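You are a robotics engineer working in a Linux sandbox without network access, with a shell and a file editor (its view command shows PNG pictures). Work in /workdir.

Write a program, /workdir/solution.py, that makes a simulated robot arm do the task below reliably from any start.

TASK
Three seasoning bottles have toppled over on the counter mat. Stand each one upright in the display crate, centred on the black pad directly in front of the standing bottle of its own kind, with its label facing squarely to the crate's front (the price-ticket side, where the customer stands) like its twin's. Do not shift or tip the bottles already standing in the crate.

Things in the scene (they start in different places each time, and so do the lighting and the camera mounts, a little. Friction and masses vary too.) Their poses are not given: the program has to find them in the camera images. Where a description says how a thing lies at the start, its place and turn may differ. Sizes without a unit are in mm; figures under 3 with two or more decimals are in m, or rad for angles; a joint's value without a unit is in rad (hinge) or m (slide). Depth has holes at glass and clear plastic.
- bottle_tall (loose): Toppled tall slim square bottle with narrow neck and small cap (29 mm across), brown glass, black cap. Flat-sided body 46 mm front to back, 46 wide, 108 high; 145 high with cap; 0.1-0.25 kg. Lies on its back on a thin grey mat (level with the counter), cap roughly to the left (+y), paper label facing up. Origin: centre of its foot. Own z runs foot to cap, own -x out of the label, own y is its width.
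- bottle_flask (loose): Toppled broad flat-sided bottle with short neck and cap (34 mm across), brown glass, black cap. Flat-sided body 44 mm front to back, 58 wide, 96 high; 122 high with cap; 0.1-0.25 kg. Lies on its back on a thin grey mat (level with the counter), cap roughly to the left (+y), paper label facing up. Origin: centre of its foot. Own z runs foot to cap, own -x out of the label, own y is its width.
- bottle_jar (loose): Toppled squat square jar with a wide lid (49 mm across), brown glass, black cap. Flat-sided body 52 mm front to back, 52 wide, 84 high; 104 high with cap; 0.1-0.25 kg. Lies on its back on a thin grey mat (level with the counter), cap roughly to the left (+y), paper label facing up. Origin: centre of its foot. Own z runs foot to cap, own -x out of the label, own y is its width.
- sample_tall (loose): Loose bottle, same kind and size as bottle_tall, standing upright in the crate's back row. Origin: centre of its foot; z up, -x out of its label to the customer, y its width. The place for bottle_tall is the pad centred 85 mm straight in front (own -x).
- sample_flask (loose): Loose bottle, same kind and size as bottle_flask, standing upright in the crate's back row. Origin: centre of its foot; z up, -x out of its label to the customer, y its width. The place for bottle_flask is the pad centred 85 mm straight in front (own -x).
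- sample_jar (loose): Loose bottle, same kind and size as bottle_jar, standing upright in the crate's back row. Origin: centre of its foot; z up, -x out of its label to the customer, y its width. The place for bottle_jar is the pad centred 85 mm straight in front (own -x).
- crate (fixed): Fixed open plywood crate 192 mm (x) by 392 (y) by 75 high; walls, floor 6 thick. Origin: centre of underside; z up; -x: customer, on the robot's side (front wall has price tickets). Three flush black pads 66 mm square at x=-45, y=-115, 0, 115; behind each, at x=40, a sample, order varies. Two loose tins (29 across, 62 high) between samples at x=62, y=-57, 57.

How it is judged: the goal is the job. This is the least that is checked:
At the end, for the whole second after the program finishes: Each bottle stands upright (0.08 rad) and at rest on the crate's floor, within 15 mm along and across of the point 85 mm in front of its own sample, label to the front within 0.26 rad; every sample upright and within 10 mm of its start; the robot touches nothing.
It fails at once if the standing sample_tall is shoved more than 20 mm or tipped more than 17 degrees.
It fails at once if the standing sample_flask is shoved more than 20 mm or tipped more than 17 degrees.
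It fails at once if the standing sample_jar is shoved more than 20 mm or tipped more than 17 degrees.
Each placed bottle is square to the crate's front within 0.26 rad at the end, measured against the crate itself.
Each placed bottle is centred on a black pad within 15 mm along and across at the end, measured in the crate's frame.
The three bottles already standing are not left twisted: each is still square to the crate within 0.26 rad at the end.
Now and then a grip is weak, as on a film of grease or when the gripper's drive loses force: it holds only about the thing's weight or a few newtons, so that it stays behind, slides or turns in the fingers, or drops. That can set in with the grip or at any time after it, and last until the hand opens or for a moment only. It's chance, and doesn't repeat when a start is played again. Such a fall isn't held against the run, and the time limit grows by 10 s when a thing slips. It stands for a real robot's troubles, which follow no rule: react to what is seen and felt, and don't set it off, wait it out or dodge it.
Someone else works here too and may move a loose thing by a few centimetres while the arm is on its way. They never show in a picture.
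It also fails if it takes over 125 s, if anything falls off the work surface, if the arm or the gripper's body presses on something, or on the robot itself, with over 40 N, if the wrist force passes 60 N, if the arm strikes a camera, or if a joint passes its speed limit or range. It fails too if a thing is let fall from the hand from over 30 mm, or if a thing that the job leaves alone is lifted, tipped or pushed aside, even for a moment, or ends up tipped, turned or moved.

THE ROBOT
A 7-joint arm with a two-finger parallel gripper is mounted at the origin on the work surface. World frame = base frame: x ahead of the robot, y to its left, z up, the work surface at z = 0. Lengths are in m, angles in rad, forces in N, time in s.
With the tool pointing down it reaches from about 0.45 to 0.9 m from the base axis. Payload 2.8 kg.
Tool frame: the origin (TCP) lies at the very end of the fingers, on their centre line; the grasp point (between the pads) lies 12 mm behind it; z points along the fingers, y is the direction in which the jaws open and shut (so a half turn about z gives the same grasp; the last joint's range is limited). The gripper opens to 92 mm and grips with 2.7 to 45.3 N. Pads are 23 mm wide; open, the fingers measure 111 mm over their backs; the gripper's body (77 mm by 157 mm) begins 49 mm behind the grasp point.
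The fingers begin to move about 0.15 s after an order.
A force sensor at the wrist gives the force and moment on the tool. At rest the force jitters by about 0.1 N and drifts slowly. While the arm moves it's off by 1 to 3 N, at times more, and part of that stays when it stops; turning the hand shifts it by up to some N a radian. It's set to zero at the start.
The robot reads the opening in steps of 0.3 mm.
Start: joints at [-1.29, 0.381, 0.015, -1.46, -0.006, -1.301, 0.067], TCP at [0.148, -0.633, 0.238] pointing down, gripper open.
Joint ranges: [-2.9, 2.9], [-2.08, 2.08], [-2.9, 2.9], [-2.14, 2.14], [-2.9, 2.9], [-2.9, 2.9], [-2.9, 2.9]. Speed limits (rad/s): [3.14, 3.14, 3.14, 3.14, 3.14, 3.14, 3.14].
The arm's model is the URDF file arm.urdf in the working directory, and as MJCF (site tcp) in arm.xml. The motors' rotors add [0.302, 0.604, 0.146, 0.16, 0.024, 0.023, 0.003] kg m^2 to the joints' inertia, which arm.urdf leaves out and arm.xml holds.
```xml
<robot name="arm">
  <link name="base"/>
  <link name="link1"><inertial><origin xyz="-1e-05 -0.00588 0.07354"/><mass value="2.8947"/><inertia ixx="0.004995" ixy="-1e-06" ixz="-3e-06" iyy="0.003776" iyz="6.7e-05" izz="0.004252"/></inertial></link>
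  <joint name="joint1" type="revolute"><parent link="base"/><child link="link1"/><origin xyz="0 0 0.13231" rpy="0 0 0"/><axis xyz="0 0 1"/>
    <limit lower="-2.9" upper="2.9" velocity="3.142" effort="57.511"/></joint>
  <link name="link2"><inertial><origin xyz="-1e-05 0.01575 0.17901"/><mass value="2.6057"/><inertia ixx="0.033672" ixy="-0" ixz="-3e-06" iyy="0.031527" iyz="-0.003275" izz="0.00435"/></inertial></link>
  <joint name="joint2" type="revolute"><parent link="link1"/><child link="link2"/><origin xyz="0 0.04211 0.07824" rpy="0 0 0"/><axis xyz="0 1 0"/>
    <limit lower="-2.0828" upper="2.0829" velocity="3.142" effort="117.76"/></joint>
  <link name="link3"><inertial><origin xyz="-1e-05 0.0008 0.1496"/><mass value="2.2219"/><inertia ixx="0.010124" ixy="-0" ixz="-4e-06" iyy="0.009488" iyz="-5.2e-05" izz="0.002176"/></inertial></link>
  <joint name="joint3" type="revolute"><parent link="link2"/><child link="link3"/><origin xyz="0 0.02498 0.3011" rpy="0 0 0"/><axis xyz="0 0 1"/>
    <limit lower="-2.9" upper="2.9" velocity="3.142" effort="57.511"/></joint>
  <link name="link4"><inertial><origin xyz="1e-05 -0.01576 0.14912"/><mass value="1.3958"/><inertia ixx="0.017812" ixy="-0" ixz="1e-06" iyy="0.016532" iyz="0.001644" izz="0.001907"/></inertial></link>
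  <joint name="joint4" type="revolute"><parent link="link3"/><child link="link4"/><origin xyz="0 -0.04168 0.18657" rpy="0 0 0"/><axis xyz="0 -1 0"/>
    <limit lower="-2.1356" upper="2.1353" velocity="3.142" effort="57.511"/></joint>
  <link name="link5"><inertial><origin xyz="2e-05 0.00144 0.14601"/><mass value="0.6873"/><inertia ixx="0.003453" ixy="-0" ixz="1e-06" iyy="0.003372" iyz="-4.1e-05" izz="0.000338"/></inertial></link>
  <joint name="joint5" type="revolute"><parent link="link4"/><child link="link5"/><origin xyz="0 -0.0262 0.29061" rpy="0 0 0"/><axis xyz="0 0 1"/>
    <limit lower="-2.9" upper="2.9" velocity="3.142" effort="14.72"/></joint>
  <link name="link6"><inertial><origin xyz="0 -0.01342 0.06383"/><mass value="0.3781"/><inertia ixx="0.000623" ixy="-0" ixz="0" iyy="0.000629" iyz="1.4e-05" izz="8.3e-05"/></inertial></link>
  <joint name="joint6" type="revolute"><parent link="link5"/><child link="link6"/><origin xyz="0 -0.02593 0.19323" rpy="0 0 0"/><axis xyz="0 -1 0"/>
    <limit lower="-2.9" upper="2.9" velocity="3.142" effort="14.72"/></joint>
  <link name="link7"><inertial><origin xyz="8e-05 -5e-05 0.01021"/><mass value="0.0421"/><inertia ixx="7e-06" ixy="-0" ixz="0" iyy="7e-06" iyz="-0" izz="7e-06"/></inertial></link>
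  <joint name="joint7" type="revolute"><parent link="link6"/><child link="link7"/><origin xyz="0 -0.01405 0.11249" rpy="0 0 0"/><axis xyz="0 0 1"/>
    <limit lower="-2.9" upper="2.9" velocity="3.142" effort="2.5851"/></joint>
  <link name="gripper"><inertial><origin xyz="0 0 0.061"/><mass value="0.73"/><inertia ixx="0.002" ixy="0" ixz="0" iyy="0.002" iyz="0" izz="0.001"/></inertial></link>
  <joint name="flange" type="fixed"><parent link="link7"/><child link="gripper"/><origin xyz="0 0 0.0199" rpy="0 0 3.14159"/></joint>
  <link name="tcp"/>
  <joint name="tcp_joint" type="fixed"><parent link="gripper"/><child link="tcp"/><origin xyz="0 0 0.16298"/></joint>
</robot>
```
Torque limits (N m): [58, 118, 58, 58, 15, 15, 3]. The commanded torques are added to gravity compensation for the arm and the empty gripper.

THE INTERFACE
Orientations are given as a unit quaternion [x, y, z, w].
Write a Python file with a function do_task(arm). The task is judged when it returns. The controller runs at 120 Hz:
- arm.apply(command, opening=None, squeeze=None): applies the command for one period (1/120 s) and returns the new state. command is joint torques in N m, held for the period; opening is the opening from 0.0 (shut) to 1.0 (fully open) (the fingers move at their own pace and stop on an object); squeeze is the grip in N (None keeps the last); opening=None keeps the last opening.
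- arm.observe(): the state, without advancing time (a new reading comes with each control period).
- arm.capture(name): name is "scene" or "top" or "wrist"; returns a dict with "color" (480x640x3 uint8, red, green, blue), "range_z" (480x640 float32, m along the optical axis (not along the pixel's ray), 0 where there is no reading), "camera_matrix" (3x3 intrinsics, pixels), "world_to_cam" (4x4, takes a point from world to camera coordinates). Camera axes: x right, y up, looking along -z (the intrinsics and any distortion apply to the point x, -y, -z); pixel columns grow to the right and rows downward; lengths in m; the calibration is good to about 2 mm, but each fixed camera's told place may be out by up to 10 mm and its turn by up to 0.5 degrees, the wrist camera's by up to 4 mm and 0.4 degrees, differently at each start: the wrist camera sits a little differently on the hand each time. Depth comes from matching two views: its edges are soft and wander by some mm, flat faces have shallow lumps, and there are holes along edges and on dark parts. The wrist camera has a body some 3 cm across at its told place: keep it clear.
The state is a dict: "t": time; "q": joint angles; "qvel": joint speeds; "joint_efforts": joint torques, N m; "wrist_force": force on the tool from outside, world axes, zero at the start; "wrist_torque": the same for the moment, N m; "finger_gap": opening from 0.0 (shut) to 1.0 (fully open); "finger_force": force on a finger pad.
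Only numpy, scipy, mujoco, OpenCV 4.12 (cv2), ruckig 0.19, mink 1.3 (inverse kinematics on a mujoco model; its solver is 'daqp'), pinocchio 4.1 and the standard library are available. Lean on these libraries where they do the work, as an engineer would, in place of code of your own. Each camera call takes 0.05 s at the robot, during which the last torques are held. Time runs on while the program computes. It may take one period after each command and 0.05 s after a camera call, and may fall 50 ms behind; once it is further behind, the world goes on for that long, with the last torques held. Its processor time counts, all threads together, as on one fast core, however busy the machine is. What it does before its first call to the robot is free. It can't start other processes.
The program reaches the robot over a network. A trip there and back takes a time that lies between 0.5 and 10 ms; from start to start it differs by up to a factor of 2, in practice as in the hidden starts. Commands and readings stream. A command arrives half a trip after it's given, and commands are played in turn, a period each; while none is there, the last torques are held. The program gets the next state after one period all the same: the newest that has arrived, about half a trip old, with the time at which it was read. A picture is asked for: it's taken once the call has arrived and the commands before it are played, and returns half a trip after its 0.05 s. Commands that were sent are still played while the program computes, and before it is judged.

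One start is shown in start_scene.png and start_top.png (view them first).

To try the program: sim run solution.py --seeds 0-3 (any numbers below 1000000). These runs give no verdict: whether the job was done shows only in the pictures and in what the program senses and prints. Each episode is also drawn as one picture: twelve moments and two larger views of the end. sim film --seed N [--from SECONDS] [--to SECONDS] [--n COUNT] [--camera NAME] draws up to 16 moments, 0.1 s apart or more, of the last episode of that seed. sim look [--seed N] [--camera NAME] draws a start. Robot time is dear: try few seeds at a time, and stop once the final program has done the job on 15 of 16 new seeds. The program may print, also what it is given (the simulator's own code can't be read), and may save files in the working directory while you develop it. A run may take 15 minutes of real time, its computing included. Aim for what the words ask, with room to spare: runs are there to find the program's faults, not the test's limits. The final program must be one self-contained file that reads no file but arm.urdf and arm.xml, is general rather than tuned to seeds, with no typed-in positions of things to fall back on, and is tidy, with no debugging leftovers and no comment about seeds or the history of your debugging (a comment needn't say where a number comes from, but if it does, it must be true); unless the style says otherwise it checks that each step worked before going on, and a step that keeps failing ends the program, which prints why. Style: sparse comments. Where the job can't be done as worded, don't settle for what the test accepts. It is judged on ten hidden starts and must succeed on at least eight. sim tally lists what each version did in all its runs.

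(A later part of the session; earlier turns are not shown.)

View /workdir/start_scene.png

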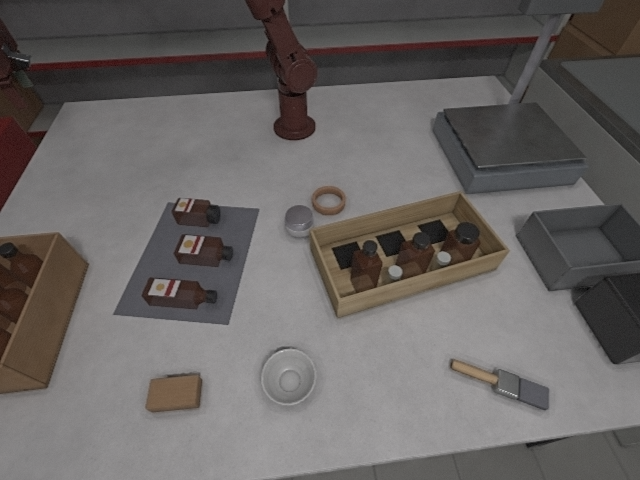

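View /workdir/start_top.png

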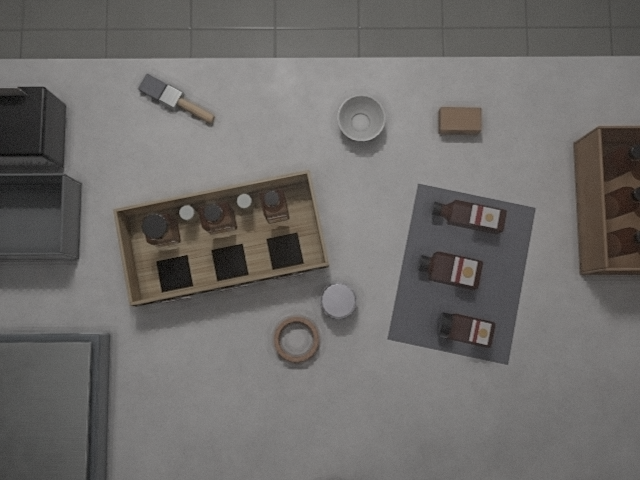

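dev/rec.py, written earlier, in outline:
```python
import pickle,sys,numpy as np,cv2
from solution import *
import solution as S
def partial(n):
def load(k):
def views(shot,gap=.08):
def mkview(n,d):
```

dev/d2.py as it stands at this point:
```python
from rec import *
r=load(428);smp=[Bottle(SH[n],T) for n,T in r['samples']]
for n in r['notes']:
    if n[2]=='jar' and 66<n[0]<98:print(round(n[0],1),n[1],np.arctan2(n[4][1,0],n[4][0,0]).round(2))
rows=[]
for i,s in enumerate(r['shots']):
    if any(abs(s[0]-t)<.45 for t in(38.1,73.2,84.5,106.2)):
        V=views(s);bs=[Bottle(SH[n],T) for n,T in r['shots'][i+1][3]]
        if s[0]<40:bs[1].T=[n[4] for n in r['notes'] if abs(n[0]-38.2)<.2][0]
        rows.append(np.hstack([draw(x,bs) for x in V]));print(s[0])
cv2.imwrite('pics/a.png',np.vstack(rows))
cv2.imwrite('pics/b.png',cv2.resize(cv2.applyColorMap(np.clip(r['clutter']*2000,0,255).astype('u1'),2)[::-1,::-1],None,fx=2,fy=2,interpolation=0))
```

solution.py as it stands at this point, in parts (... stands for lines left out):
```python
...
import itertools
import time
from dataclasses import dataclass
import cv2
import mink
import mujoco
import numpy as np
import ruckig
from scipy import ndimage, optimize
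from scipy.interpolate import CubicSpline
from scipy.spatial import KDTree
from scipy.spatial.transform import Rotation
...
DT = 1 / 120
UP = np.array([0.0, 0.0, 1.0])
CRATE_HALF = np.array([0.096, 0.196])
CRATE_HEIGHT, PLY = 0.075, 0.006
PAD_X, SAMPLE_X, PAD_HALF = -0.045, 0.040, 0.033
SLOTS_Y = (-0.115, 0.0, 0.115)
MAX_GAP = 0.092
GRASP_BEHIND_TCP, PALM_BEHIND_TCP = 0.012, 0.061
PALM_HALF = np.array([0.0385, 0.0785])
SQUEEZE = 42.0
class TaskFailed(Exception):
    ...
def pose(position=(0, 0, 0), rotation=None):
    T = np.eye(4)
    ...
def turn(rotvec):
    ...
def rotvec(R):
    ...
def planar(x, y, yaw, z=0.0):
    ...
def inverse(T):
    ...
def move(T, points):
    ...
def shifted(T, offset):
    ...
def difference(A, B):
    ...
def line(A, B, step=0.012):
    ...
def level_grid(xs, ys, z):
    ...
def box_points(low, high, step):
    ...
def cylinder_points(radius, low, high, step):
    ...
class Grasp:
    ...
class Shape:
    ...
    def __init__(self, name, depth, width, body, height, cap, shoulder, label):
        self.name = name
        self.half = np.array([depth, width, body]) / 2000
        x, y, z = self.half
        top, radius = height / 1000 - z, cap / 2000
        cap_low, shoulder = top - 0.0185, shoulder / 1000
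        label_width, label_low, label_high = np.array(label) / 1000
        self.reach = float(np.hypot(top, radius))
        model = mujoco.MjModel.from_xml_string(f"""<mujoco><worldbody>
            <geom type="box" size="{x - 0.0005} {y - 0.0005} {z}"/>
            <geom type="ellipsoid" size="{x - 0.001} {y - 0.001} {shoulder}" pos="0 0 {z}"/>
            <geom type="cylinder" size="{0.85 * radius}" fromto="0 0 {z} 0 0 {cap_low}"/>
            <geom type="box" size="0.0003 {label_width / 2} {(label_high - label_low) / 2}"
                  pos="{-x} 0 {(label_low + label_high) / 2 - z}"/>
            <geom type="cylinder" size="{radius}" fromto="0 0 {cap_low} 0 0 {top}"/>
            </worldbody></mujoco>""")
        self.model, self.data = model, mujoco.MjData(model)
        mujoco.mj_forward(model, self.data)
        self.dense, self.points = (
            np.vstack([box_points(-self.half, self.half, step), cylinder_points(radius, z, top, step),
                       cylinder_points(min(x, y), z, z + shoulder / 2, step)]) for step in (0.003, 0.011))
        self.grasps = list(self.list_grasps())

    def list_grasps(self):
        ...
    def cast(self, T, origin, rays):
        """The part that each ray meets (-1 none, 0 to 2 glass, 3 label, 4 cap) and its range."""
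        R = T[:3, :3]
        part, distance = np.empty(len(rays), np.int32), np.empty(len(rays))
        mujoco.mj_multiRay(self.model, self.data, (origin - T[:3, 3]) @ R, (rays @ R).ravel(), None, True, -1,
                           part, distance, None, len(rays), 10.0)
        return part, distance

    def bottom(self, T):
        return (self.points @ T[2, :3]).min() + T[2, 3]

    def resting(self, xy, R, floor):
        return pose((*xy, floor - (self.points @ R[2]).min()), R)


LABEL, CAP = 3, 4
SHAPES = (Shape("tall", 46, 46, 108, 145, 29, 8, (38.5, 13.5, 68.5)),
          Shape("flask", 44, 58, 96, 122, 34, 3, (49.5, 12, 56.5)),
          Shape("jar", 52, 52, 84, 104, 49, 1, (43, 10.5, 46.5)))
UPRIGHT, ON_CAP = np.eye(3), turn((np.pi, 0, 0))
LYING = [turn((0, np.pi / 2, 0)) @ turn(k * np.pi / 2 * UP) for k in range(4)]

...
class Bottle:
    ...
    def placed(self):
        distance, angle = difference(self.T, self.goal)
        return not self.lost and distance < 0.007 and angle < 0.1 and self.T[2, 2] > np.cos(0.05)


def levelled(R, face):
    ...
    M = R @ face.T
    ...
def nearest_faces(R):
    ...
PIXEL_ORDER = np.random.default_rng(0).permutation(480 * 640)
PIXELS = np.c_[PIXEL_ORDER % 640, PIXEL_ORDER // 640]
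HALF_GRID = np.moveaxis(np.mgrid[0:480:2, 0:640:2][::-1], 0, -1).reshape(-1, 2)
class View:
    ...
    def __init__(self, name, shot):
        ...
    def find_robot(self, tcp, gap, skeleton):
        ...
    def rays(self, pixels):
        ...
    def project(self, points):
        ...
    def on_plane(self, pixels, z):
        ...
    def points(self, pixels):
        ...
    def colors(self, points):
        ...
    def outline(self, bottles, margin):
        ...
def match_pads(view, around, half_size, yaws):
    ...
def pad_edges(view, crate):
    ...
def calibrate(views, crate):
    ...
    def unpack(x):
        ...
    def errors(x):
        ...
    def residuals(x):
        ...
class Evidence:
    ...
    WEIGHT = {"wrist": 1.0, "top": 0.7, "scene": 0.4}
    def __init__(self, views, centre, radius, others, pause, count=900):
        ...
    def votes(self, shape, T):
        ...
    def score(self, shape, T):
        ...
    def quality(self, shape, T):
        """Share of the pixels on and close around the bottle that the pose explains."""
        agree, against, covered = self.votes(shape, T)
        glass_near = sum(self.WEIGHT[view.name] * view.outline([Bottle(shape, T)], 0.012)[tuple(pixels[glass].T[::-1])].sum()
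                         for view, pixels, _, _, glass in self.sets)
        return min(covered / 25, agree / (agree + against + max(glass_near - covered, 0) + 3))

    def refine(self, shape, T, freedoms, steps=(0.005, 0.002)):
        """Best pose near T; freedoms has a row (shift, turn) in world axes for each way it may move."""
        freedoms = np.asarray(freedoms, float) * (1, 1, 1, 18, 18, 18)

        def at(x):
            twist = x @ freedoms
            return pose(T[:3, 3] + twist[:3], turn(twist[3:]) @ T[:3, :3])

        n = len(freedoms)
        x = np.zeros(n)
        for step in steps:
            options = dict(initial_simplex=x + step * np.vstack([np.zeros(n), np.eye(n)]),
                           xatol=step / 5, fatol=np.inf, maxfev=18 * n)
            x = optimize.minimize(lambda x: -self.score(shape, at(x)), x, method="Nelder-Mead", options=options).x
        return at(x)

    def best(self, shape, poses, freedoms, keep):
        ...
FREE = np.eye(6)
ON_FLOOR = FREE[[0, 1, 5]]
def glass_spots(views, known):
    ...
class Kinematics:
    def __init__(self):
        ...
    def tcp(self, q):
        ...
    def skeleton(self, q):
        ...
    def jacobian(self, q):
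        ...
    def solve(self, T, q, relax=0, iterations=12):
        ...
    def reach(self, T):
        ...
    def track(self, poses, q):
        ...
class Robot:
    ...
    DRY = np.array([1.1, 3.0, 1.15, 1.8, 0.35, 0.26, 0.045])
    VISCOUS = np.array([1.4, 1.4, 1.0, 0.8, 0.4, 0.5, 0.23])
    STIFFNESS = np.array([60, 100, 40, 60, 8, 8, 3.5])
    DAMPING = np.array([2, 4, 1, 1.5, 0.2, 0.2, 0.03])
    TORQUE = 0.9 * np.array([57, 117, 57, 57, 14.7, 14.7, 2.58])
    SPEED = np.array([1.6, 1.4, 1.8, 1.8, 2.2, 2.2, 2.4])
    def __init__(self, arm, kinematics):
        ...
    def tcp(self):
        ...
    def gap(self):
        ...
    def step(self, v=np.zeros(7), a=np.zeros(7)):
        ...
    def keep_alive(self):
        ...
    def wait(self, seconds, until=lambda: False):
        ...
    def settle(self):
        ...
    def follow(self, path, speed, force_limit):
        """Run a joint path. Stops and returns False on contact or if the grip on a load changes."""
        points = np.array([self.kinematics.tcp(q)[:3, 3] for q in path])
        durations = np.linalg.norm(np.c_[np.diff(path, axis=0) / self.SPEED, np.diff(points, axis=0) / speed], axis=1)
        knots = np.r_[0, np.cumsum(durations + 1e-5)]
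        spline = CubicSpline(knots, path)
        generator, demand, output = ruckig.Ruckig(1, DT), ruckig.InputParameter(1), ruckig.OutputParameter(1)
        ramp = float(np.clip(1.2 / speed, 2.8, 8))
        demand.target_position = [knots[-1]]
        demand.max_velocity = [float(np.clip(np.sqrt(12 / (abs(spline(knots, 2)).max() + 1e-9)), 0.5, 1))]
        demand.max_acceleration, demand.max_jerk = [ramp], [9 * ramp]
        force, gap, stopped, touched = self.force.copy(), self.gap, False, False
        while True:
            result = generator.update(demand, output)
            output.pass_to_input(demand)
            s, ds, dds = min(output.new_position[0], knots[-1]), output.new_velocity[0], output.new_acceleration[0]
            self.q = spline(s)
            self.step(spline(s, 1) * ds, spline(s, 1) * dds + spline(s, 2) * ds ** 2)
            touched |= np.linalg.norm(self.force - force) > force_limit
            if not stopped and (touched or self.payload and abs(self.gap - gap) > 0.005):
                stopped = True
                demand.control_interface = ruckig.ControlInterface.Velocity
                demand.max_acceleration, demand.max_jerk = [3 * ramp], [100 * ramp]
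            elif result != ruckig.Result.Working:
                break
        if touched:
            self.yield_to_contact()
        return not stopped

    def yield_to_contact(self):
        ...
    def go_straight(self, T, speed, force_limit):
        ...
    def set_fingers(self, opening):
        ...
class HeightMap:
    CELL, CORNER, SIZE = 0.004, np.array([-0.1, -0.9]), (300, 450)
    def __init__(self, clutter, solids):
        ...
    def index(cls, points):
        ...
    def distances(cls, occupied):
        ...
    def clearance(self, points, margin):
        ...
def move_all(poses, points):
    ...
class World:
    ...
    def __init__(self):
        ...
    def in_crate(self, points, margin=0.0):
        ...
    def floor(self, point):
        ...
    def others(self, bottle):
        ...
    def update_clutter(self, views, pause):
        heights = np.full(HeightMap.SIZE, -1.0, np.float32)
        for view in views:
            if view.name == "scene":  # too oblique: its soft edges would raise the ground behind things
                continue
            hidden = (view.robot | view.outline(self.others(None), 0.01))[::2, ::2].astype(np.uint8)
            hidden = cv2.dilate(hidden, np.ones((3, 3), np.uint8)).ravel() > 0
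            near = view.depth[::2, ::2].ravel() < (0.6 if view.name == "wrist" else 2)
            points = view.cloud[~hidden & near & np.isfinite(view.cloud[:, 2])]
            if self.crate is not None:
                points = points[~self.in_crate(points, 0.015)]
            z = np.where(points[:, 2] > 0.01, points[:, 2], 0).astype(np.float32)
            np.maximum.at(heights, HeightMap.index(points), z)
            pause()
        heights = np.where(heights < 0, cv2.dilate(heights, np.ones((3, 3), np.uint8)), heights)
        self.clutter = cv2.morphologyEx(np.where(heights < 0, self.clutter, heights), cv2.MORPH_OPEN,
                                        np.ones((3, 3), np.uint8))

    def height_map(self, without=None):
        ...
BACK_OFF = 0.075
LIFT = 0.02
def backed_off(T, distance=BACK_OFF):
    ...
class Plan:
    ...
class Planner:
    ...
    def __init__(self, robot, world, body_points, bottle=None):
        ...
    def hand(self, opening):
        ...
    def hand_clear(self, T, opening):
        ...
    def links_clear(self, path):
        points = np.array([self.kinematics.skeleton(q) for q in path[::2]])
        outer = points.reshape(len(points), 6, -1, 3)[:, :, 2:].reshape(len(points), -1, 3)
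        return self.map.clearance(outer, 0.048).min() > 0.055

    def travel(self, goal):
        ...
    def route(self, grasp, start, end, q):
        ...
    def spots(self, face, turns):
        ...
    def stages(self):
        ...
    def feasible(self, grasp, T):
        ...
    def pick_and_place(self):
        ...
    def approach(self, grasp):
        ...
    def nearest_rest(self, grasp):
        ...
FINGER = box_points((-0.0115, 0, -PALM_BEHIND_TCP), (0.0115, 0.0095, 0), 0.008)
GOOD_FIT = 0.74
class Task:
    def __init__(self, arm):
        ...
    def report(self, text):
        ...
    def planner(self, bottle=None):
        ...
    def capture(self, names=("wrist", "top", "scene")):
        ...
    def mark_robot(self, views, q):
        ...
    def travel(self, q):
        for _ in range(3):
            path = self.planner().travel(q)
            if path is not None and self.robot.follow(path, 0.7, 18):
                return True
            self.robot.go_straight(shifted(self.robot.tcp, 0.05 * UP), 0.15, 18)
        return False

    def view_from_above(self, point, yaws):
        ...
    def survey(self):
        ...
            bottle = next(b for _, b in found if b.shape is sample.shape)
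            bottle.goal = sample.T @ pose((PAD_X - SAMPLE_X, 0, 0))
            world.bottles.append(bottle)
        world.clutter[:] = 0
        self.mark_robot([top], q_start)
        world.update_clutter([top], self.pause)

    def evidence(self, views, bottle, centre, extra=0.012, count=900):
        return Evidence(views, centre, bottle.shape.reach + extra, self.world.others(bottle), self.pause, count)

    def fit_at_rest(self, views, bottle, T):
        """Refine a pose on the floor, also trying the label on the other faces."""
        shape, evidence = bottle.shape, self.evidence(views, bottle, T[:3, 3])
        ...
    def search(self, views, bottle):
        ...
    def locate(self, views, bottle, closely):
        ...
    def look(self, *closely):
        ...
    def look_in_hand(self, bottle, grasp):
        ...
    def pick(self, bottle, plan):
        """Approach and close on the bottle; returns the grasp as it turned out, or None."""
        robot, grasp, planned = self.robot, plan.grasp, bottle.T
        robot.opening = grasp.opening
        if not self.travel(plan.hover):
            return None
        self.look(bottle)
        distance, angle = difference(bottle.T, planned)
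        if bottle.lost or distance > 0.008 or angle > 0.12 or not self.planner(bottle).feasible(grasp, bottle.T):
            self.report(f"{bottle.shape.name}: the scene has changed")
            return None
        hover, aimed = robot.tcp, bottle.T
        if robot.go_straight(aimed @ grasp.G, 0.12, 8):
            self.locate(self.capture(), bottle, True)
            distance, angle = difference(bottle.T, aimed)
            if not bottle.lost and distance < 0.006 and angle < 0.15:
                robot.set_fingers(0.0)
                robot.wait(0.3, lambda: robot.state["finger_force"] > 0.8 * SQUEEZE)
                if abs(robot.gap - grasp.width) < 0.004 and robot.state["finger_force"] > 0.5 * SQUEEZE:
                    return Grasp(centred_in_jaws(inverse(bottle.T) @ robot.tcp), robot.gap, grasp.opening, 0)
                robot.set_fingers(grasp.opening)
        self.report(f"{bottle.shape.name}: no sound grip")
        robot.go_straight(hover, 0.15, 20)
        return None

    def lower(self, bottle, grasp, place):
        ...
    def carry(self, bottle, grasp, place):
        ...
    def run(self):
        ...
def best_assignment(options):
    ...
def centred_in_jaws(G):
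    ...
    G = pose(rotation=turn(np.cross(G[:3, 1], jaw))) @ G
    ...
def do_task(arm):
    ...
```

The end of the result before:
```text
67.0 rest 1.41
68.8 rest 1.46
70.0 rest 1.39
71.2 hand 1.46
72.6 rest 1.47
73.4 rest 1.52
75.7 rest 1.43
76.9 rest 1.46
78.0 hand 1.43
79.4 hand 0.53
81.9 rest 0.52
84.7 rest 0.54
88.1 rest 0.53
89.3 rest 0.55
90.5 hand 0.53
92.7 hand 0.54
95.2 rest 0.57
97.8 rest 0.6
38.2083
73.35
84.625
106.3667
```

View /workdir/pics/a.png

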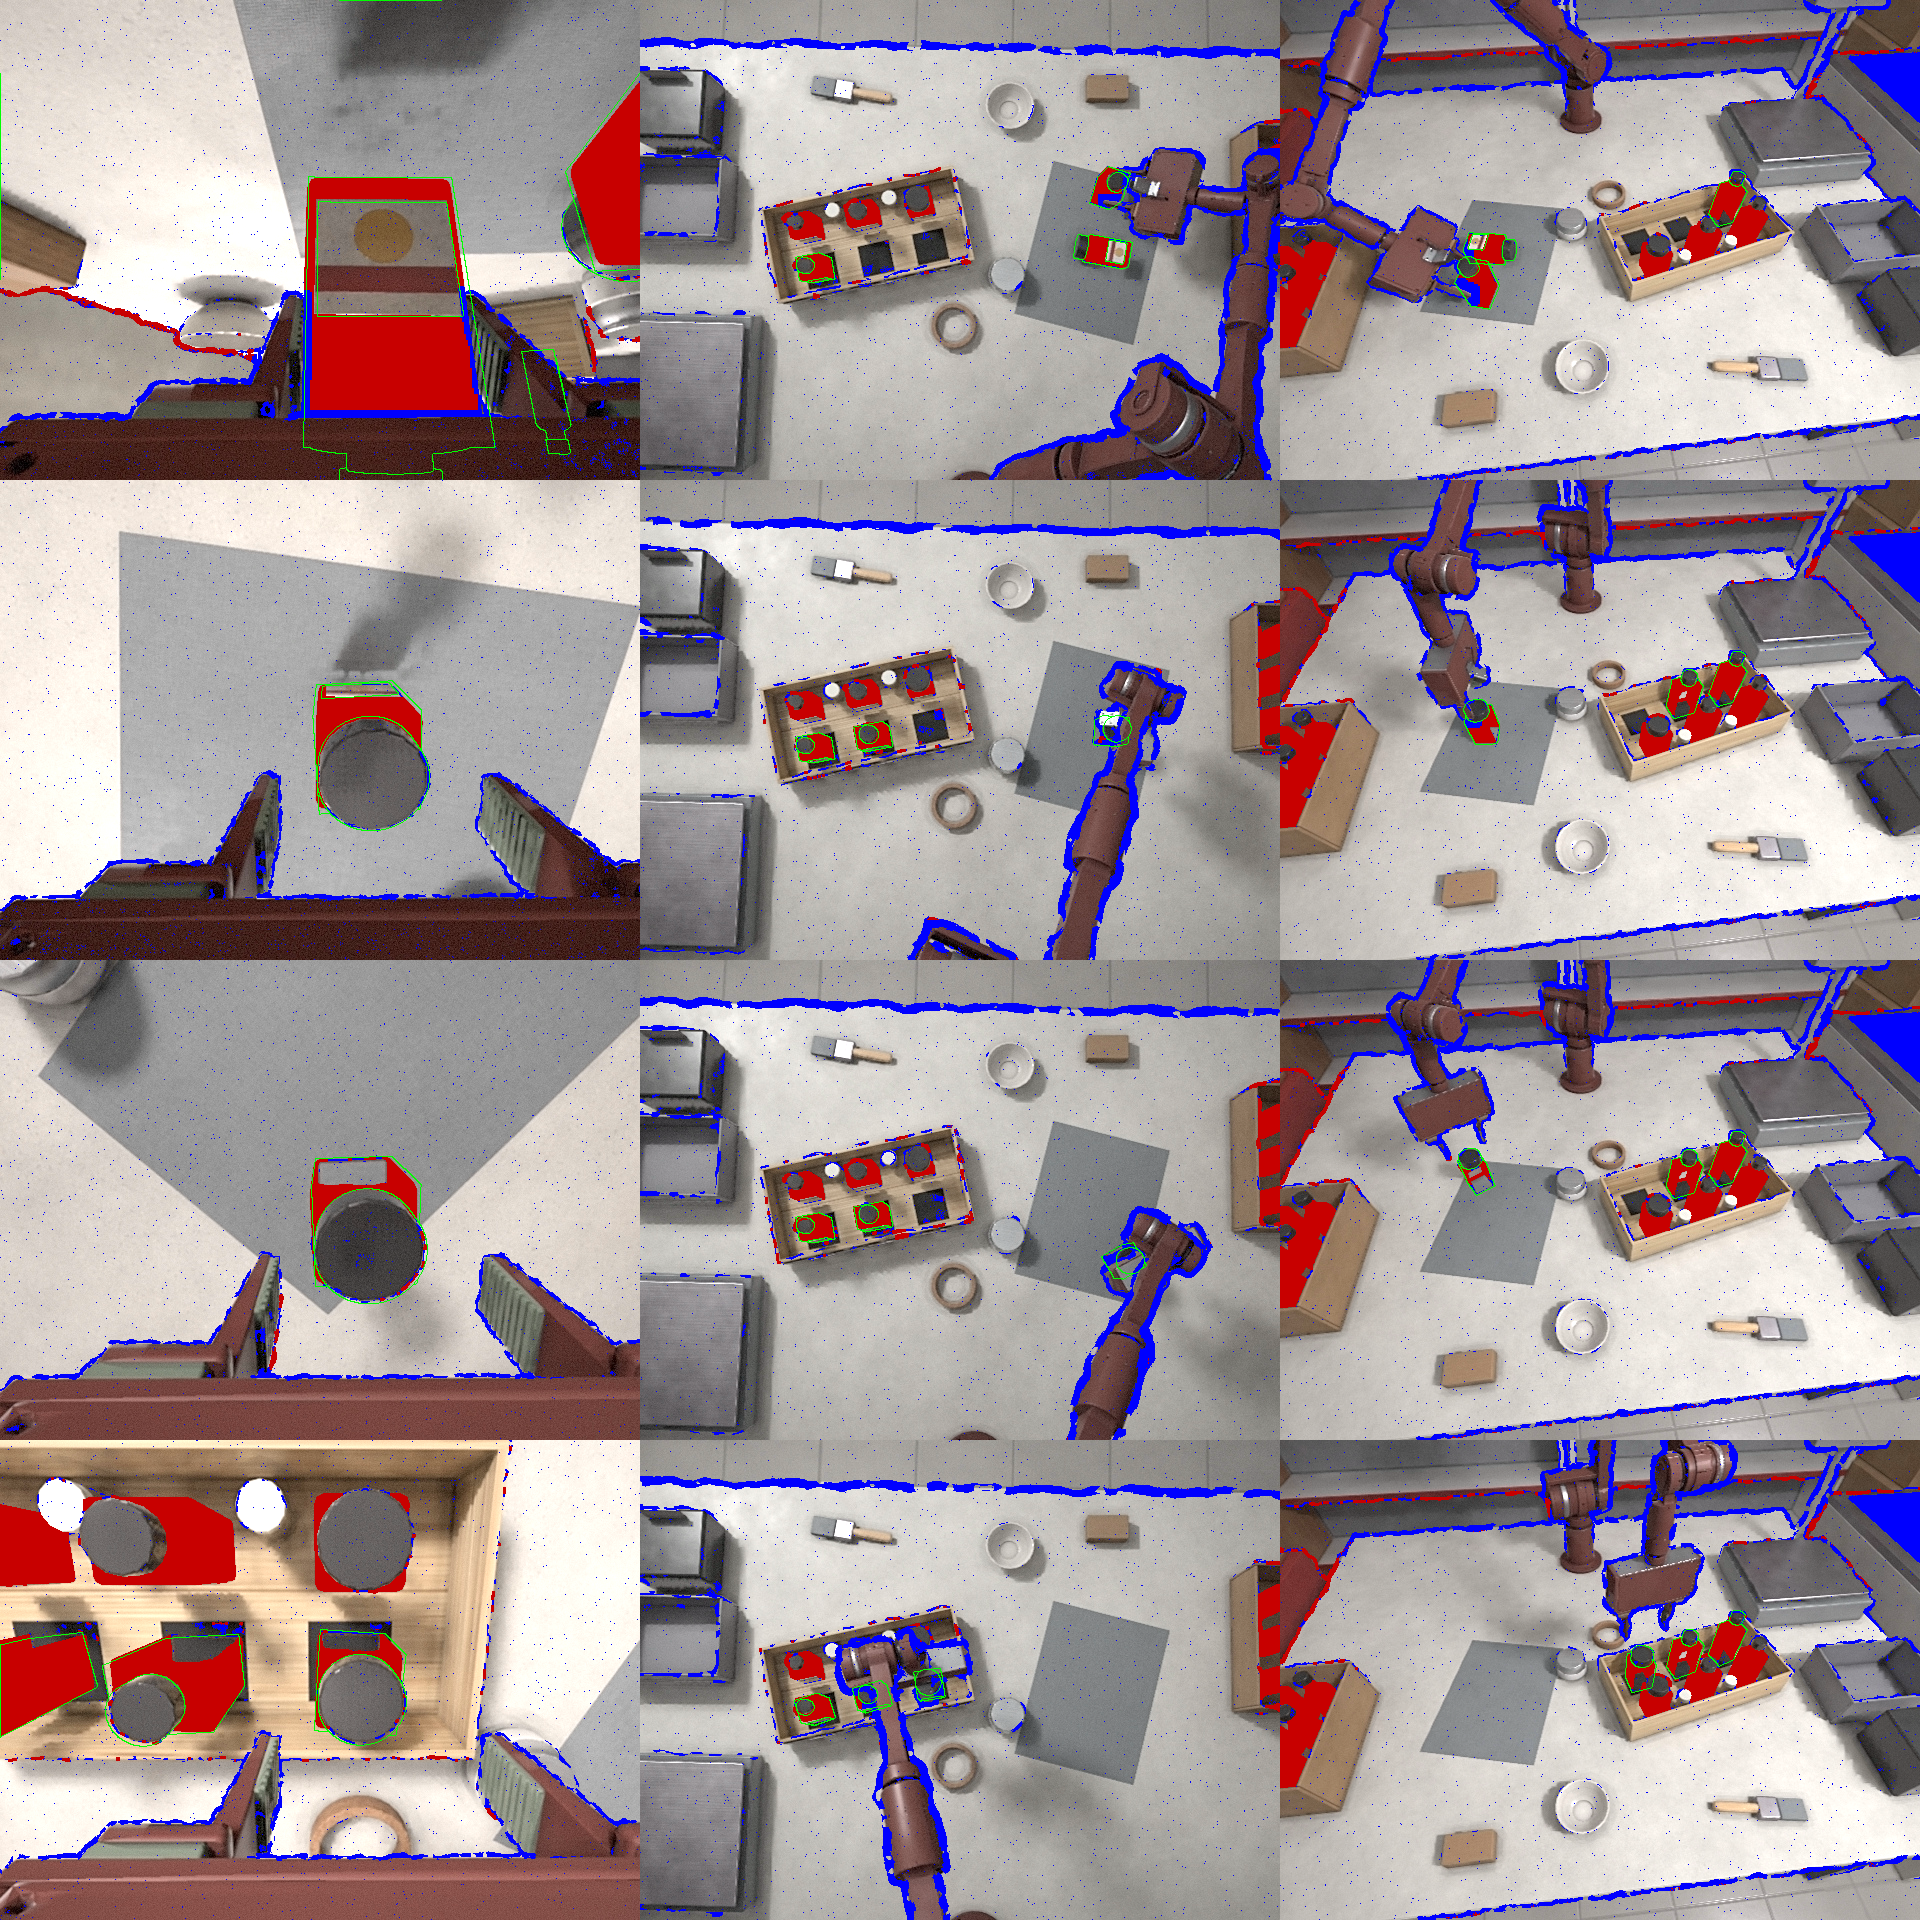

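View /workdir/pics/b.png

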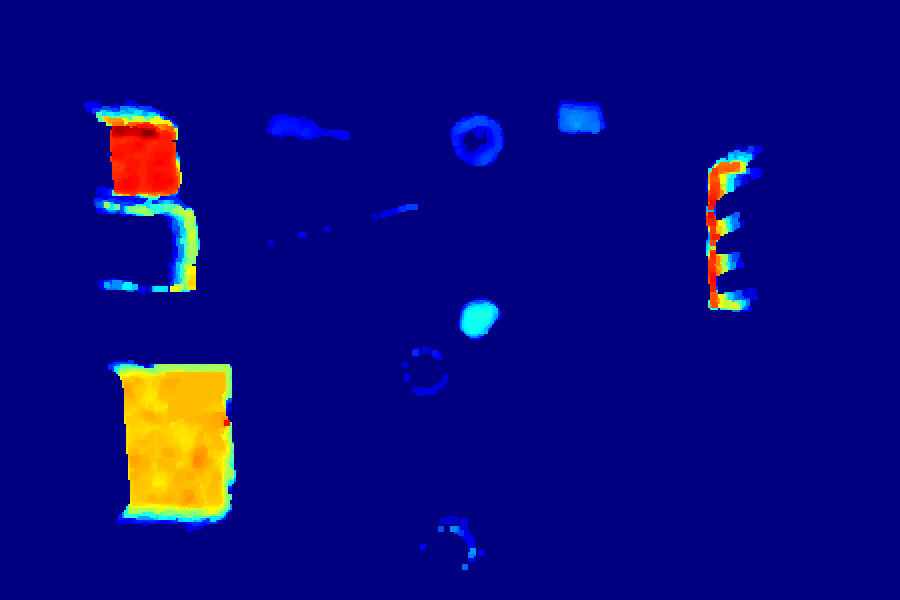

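```bash
cd /workdir; cat > dev/d3.py <<'E'
from rec import *
r=load(428);w=World();w.crate=r['crate'];w.samples=[Bottle(SH[n],T) for n,T in r['samples']];ims=[]
for i,s in enumerate(r['shots'][:-1]):
    if len(s[2])<3 or not any(abs(s[0]-t)<.3 for t in(67,68.7,72.5,73.3,81.8,84.6)):continue
    V=views(s);w.bottles=[Bottle(SH[n],T) for n,T in r['shots'][i+1][3]]
    for v in V[:2]:
        w.clutter[:]=0;w.update_clutter([v],lambda:0);ims.append(cv2.resize(cv2.applyColorMap(np.clip(w.clutter*1500,0,255).astype('u1'),2)[::-1,::-1][80:230,190:340],None,fx=2,fy=2,interpolation=0))
cv2.imwrite('pics/b.png',np.vstack([np.hstack(ims[::2]),np.hstack(ims[1::2])]))
E
python3 dev/d3.py
python3 - <<'E'
s=open('/workdir/solution.py').read()
a='''            <geom type="box" size="{x - 0.0005} {y - 0.0005} {z}"/>
'''
s=s.replace(a,'''            <geom type="box" size="{x} {y - BEVEL} {z - BEVEL}"/>
            <geom type="box" size="{x - BEVEL} {y} {z - BEVEL}"/>
            <geom type="box" size="{x - BEVEL} {y - BEVEL} {z}"/>
''').replace("0 to 2 glass, 3 label, 4 cap","0 to 4 glass, 5 label, 6 cap").replace("LABEL, CAP = 3, 4","LABEL, CAP = 5, 6\nBEVEL = 0.003")
open('/workdir/solution.py','w').write(s)
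E
sed -i 's/(p<3)/(p<5)/' dev/rec.py
cat > dev/d4.py <<'E'
from rec import *
import re
base={'tall':(46,46,108,145,29),'flask':(44,58,96,122,34),'jar':(52,52,84,104,49)}
par={'tall':[8,38.5,13.5,68.5],'flask':[3,49.5,12,56.5],'jar':[1,43,10.5,46.5]}
data={n:[] for n in base}
for k in(428,27,208):
  r=load(k);smp=[Bottle(SH[n],T) for n,T in r['samples']]
  for n in r['notes']:
    if n[1]!='rest' or n[0]>68:continue
    s=min(r['shots'],key=lambda s:abs(s[0]-n[0]+.05));V=views(s)
    o=smp+[Bottle(SH[m],T) for m,T in s[3] if m!=n[2]]
    data[n[2]].append((Evidence(V[:1],n[4][:3,3],SH[n[2]].reach+.012,o,lambda:0,3000),n[4]))
for n in base:
  for bev in(0.0002,.0015,.0025,.0035,.005):
    S.BEVEL=bev;sh=Shape(n,*base[n],par[n][0],par[n][1:]);q=[]
    for ev,T in data[n]:T2=ev.refine(sh,T,ON_FLOOR,(.002,));q.append(ev.quality(sh,T2))
    print(n,bev,np.mean(q).round(4))
E
OMP_NUM_THREADS=1 python3 dev/d4.py
```

View /workdir/pics/b.png

```text
tall 0.0002 0.9494
tall 0.0015 0.9572
tall 0.0025 0.9571
tall 0.0035 0.9528
tall 0.005 0.9345
flask 0.0002 0.945
flask 0.0015 0.96
flask 0.0025 0.9671
flask 0.0035 0.9634
flask 0.005 0.9496
jar 0.0002 0.9341
jar 0.0015 0.9451
jar 0.0025 0.9547
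jar 0.0035 0.9615
jar 0.005 0.9618
```

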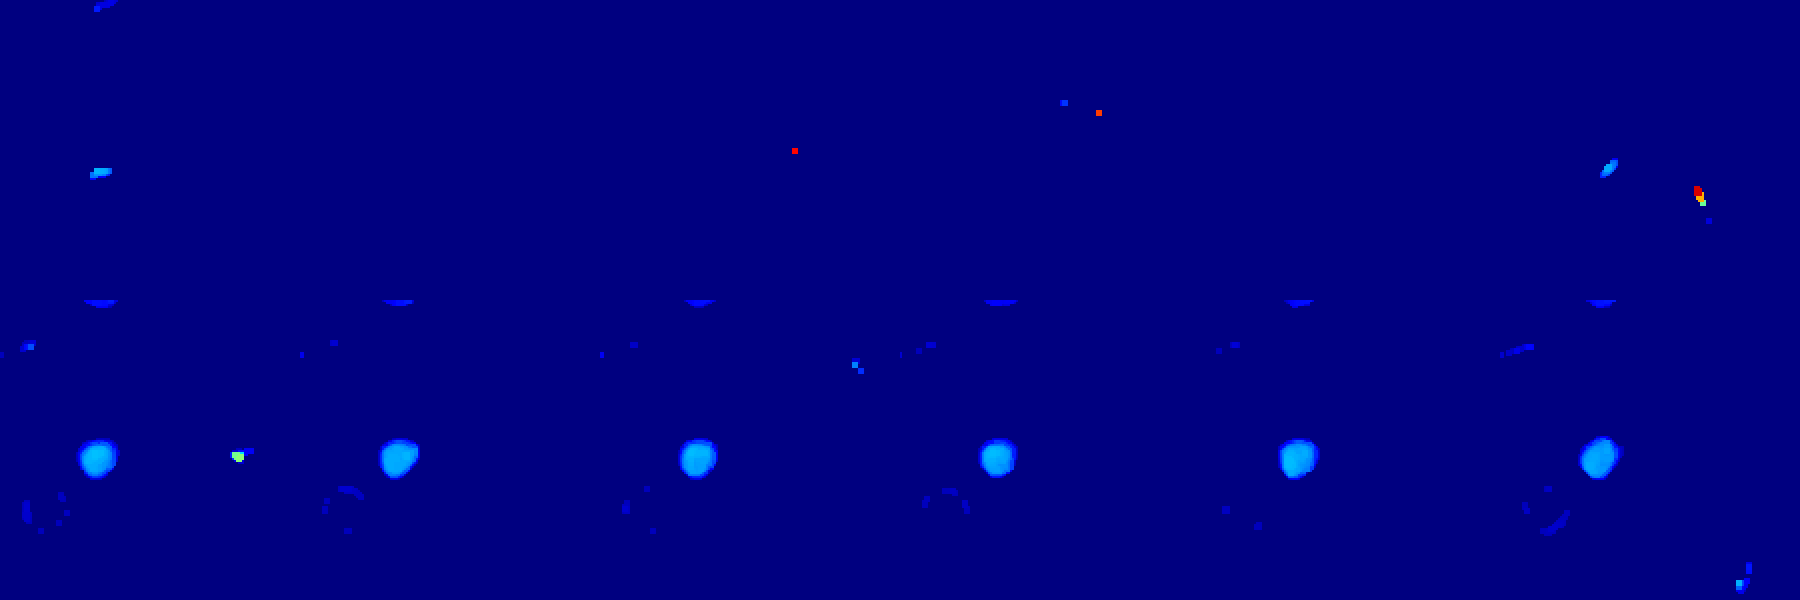

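```bash
cd /workdir; cat > dev/ed.py <<'E'
s=open('/workdir/solution.py').read()
def rep(a,b,n=1):
    global s
    assert s.count(a)==n,(a,s.count(a));s=s.replace(a,b)
def save():open('/workdir/solution.py','w').write(s)
E
cat > dev/e1.py <<'E'
from ed import *
rep('''hidden = cv2.dilate(hidden, np.ones((3, 3), np.uint8))''','''hidden = cv2.dilate(hidden, np.ones((7, 7), np.uint8))''')
rep("points[:, 2] > 0.01, points","points[:, 2] > 0.007, points")
rep('''        self.clutter = cv2.morphologyEx(np.where(heights < 0, self.clutter, heights), cv2.MORPH_OPEN,
                                        np.ones((3, 3), np.uint8))
''','''        self.seen |= heights >= 0
        clutter = np.where(heights < 0, self.clutter, heights)
        _, blob, stats, _ = cv2.connectedComponentsWithStats((clutter > 0).astype(np.uint8))
        self.clutter = clutter * (stats[blob, cv2.CC_STAT_AREA] > 60)

    def fill_unseen(self):
        """Take the ground that is hidden behind tall things to be as high as they are."""
        around = cv2.dilate(cv2.medianBlur(self.clutter, 5), np.ones((51, 51), np.uint8))
        hidden = ~self.seen & (around > 0.09)
        for bottle in self.bottles:
            hidden[HeightMap.index(move(bottle.T, 2 * bottle.shape.dense))] = False
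        self.clutter = np.where(hidden & ~self.crate_cells(), around + 0.02, self.clutter)
''') if 0 else None
rep('''        self.clutter = cv2.morphologyEx(np.where(heights < 0, self.clutter, heights), cv2.MORPH_OPEN,
                                        np.ones((3, 3), np.uint8))
''','''        clutter = np.where(heights < 0, self.clutter, heights)
        _, blob, stats, _ = cv2.connectedComponentsWithStats((clutter > 0).astype(np.uint8))
        self.clutter = clutter * (stats[blob, cv2.CC_STAT_AREA] > 60)
''')
rep('''        return self.map.clearance(outer, 0.048).min() > 0.055
''','''        # The wide margin also covers what is hidden behind tall things.
        return self.map.clearance(outer, 0.048).min() > 0.055 and self.map.clearance(outer, 0.16).min() > 0.02
''') if 0 else None
rep('''    def refine(self, shape, T, freedoms, steps=(0.005, 0.002)):
        """Best pose near T; freedoms has a row (shift, turn) in world axes for each way it may move."""''','''    def refine(self, shape, T, freedoms, steps=(0.005, 0.002)):
        """Best pose near T; freedoms has a row (shift, turn) in world axes for each way it may move."""''')
rep('''        n = len(freedoms)
''','''        def cost(x):  # what the pictures leave open stays as it was
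            return 1000 * np.minimum(abs(x), 0.006).sum() - self.score(shape, at(x))

        n = len(freedoms)
''')
rep("optimize.minimize(lambda x: -self.score(shape, at(x)), x,","optimize.minimize(cost, x,")
rep("extra=0.012, count=900","extra=0.012, count=1400")
rep("and angle < 0.1 and self.T","and angle < 0.15 and self.T")
rep("distance > 0.008 or angle > 0.12 or","distance > 0.008 or angle > 0.15 or")
rep('''        knots = np.r_[0, np.cumsum(durations + 1e-5)]
        spline = CubicSpline(knots, path)
''','''        knots = np.r_[0, np.cumsum(durations + 1e-5)]
        bends = np.maximum(abs(CubicSpline(knots, path)(knots, 2)).max(1) / 14,
                           np.linalg.norm(CubicSpline(knots, points)(knots, 2), axis=1) / (2.5 if self.payload else 5))
        slowing = ndimage.gaussian_filter1d(ndimage.maximum_filter1d(np.clip(np.sqrt(bends), 1, 2.5), 3), 2)
        knots = np.r_[0, np.cumsum(np.diff(knots) * (slowing[1:] + slowing[:-1]) / 2)]
        spline = CubicSpline(knots, path)
''')
rep('''        demand.max_velocity = [float(np.clip(np.sqrt(12 / (abs(spline(knots, 2)).max() + 1e-9)), 0.5, 1))]
        demand.max_acceleration, demand.max_jerk = [ramp], [9 * ramp]
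''','''        demand.max_velocity, demand.max_acceleration, demand.max_jerk = [1.0], [ramp], [9 * ramp]
''')
rep("self.robot.follow(path, 0.7, 18)","self.robot.follow(path, 0.85, 18)")
save()
E
cd dev; python3 e1.py; cd ..
cat > dev/d5.py <<'E'
from rec import *
class R:
    def keep_alive(s):pass
for k in map(int,sys.argv[1:]):
  r=load(k);t=Task.__new__(Task);w=t.world=World();t.pause=lambda:0;w.crate=r['crate'];w.samples=[Bottle(SH[n],T) for n,T in r['samples']];ims=[]
  for i,s in enumerate(r['shots'][3:-1],3):
    V=views(s);w.bottles=[Bottle(SH[n],T) for n,T in s[3]];N=[n for n in r['notes'] if 0<=n[0]-s[0]<.45]
    for n in N:
        b=next(b for b in w.bottles if b.shape.name==n[2]);t0=time.time()
        if n[1]=='rest':
            q,T=t.fit_at_rest(V,b,b.T);b.T=T
            if k==428:print(round(n[0],1),n[2],round(q,2),T[:3,3],round(np.arctan2(T[1,1],T[0,1])-np.pi/2,2),round(time.time()-t0,2))
        elif n[5][0]>.003:
            ev=t.evidence(V,b,n[4][:3,3]);tcp=KIN.tcp(s[1][:7]);x,y,z=tcp[:3,:3].T;T=ev.refine(b.shape,n[4],[np.r_[x,0,0,0],np.r_[z,0,0,0],np.r_[0,0,0,y]]);print('hand',n[5],T[:3,3]-n[4][:3,3])
    if N and N[0][1]=='rest':
        w.update_clutter(V,lambda:0);ims.append(cv2.applyColorMap(np.clip(w.clutter*1500,0,255).astype('u1'),2)[::-1,::-1][40:260,110:400])
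  ims=ims[:36];ims+=[ims[0]*0]*(-len(ims)%6);cv2.imwrite('pics/b.png',np.vstack([np.hstack(ims[i:i+6]) for i in range(0,len(ims),6)]))
E
OMP_NUM_THREADS=1 python3 dev/d5.py 27 428
```

View /workdir/pics/b.png

```text
8.7 tall 0.95 [ 0.406 -0.209  0.023] 1.36 0.04
9.9 tall 0.95 [ 0.406 -0.209  0.023] 1.36 0.03
hand (np.float64(0.0045465561344351065), np.float64(0.013916280864285719)) [-0. -0.  0.]
16.0 tall 0.92 [ 0.404 -0.313  0.054] 1.37 0.06
18.0 tall 0.94 [ 0.404 -0.315  0.054] 1.38 0.06
19.2 tall 0.95 [ 0.404 -0.314  0.054] 1.37 0.04
29.6 tall 0.92 [0.463 0.323 0.06 ] 0.25 0.05
33.8 flask 0.97 [ 0.635 -0.253  0.022] 1.31 0.04
35.0 flask 0.98 [ 0.635 -0.253  0.022] 1.3 0.03
hand (np.float64(0.004971376246102043), np.float64(0.016893986416572526)) [-0.    -0.    -0.001]
40.7 flask 0.93 [ 0.634 -0.26   0.048] 1.3 0.07
42.4 flask 0.97 [ 0.634 -0.26   0.048] 1.27 0.05
43.6 flask 0.98 [ 0.634 -0.26   0.048] 1.3 0.04
hand (np.float64(0.019002529270304692), np.float64(0.012575119551105957)) [-0.    -0.     0.001]
46.3 flask 0.96 [ 0.634 -0.26   0.048] 1.29 0.05
47.0 flask 0.97 [ 0.634 -0.26   0.048] 1.32 0.05
48.2 flask 0.97 [ 0.634 -0.259  0.048] 1.3 0.04
56.5 flask 0.93 [0.491 0.211 0.054] 0.24 0.05
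59.9 jar 0.95 [ 0.514 -0.258  0.026] 1.4 0.04
61.1 jar 0.95 [ 0.515 -0.258  0.026] 1.38 0.03
hand (np.float64(0.0037049800518103963), np.float64(0.01544189207538812)) [ 0.  0. -0.]
67.0 jar 0.93 [ 0.516 -0.262  0.042] 1.42 0.07
68.8 jar 0.96 [ 0.515 -0.262  0.042] 1.42 0.04
70.0 jar 0.95 [ 0.515 -0.261  0.042] 1.43 0.04
hand (np.float64(0.01982776218959707), np.float64(0.01429158327176702)) [0. 0. 0.]
72.6 jar 0.95 [ 0.515 -0.262  0.042] 1.46 0.05
73.4 jar 0.94 [ 0.515 -0.261  0.042] 1.48 0.05
75.7 jar 0.93 [ 0.514 -0.262  0.042] 1.46 0.07
76.9 jar 0.97 [ 0.515 -0.262  0.042] 1.46 0.05
81.9 jar 0.91 [ 0.416 -0.288  0.042] 0.52 0.06
84.7 jar 0.88 [ 0.416 -0.287  0.042] 0.56 0.06
88.1 jar 0.91 [ 0.417 -0.287  0.042] 0.54 0.06
89.3 jar 0.97 [ 0.417 -0.287  0.042] 0.54 0.05
95.2 jar 0.93 [ 0.516 -0.338  0.042] 0.54 0.07
97.8 jar 0.89 [ 0.515 -0.338  0.042] 0.58 0.06
98.9 jar 0.93 [ 0.515 -0.338  0.042] 0.56 0.05
105.5 jar 0.94 [0.518 0.101 0.048] 0.2 0.05
106.4 tall 0.94 [0.463 0.323 0.06 ] 0.23 0.05
106.5 flask 0.93 [0.491 0.211 0.054] 0.21 0.04
106.5 jar 0.93 [0.518 0.101 0.048] 0.17 0.06
107.8 tall 0.88 [0.462 0.323 0.06 ] 0.36 0.04
109.0 tall 0.95 [0.463 0.324 0.06 ] 0.35 0.03
112.6 tall 0.9 [0.463 0.324 0.06 ] 0.23 0.05
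113.4 tall 0.93 [0.464 0.323 0.06 ] 0.13 0.04
114.6 tall 0.94 [0.463 0.323 0.06 ] 0.19 0.04
118.2 tall 0.9 [0.463 0.324 0.06 ] 0.22 0.05
```

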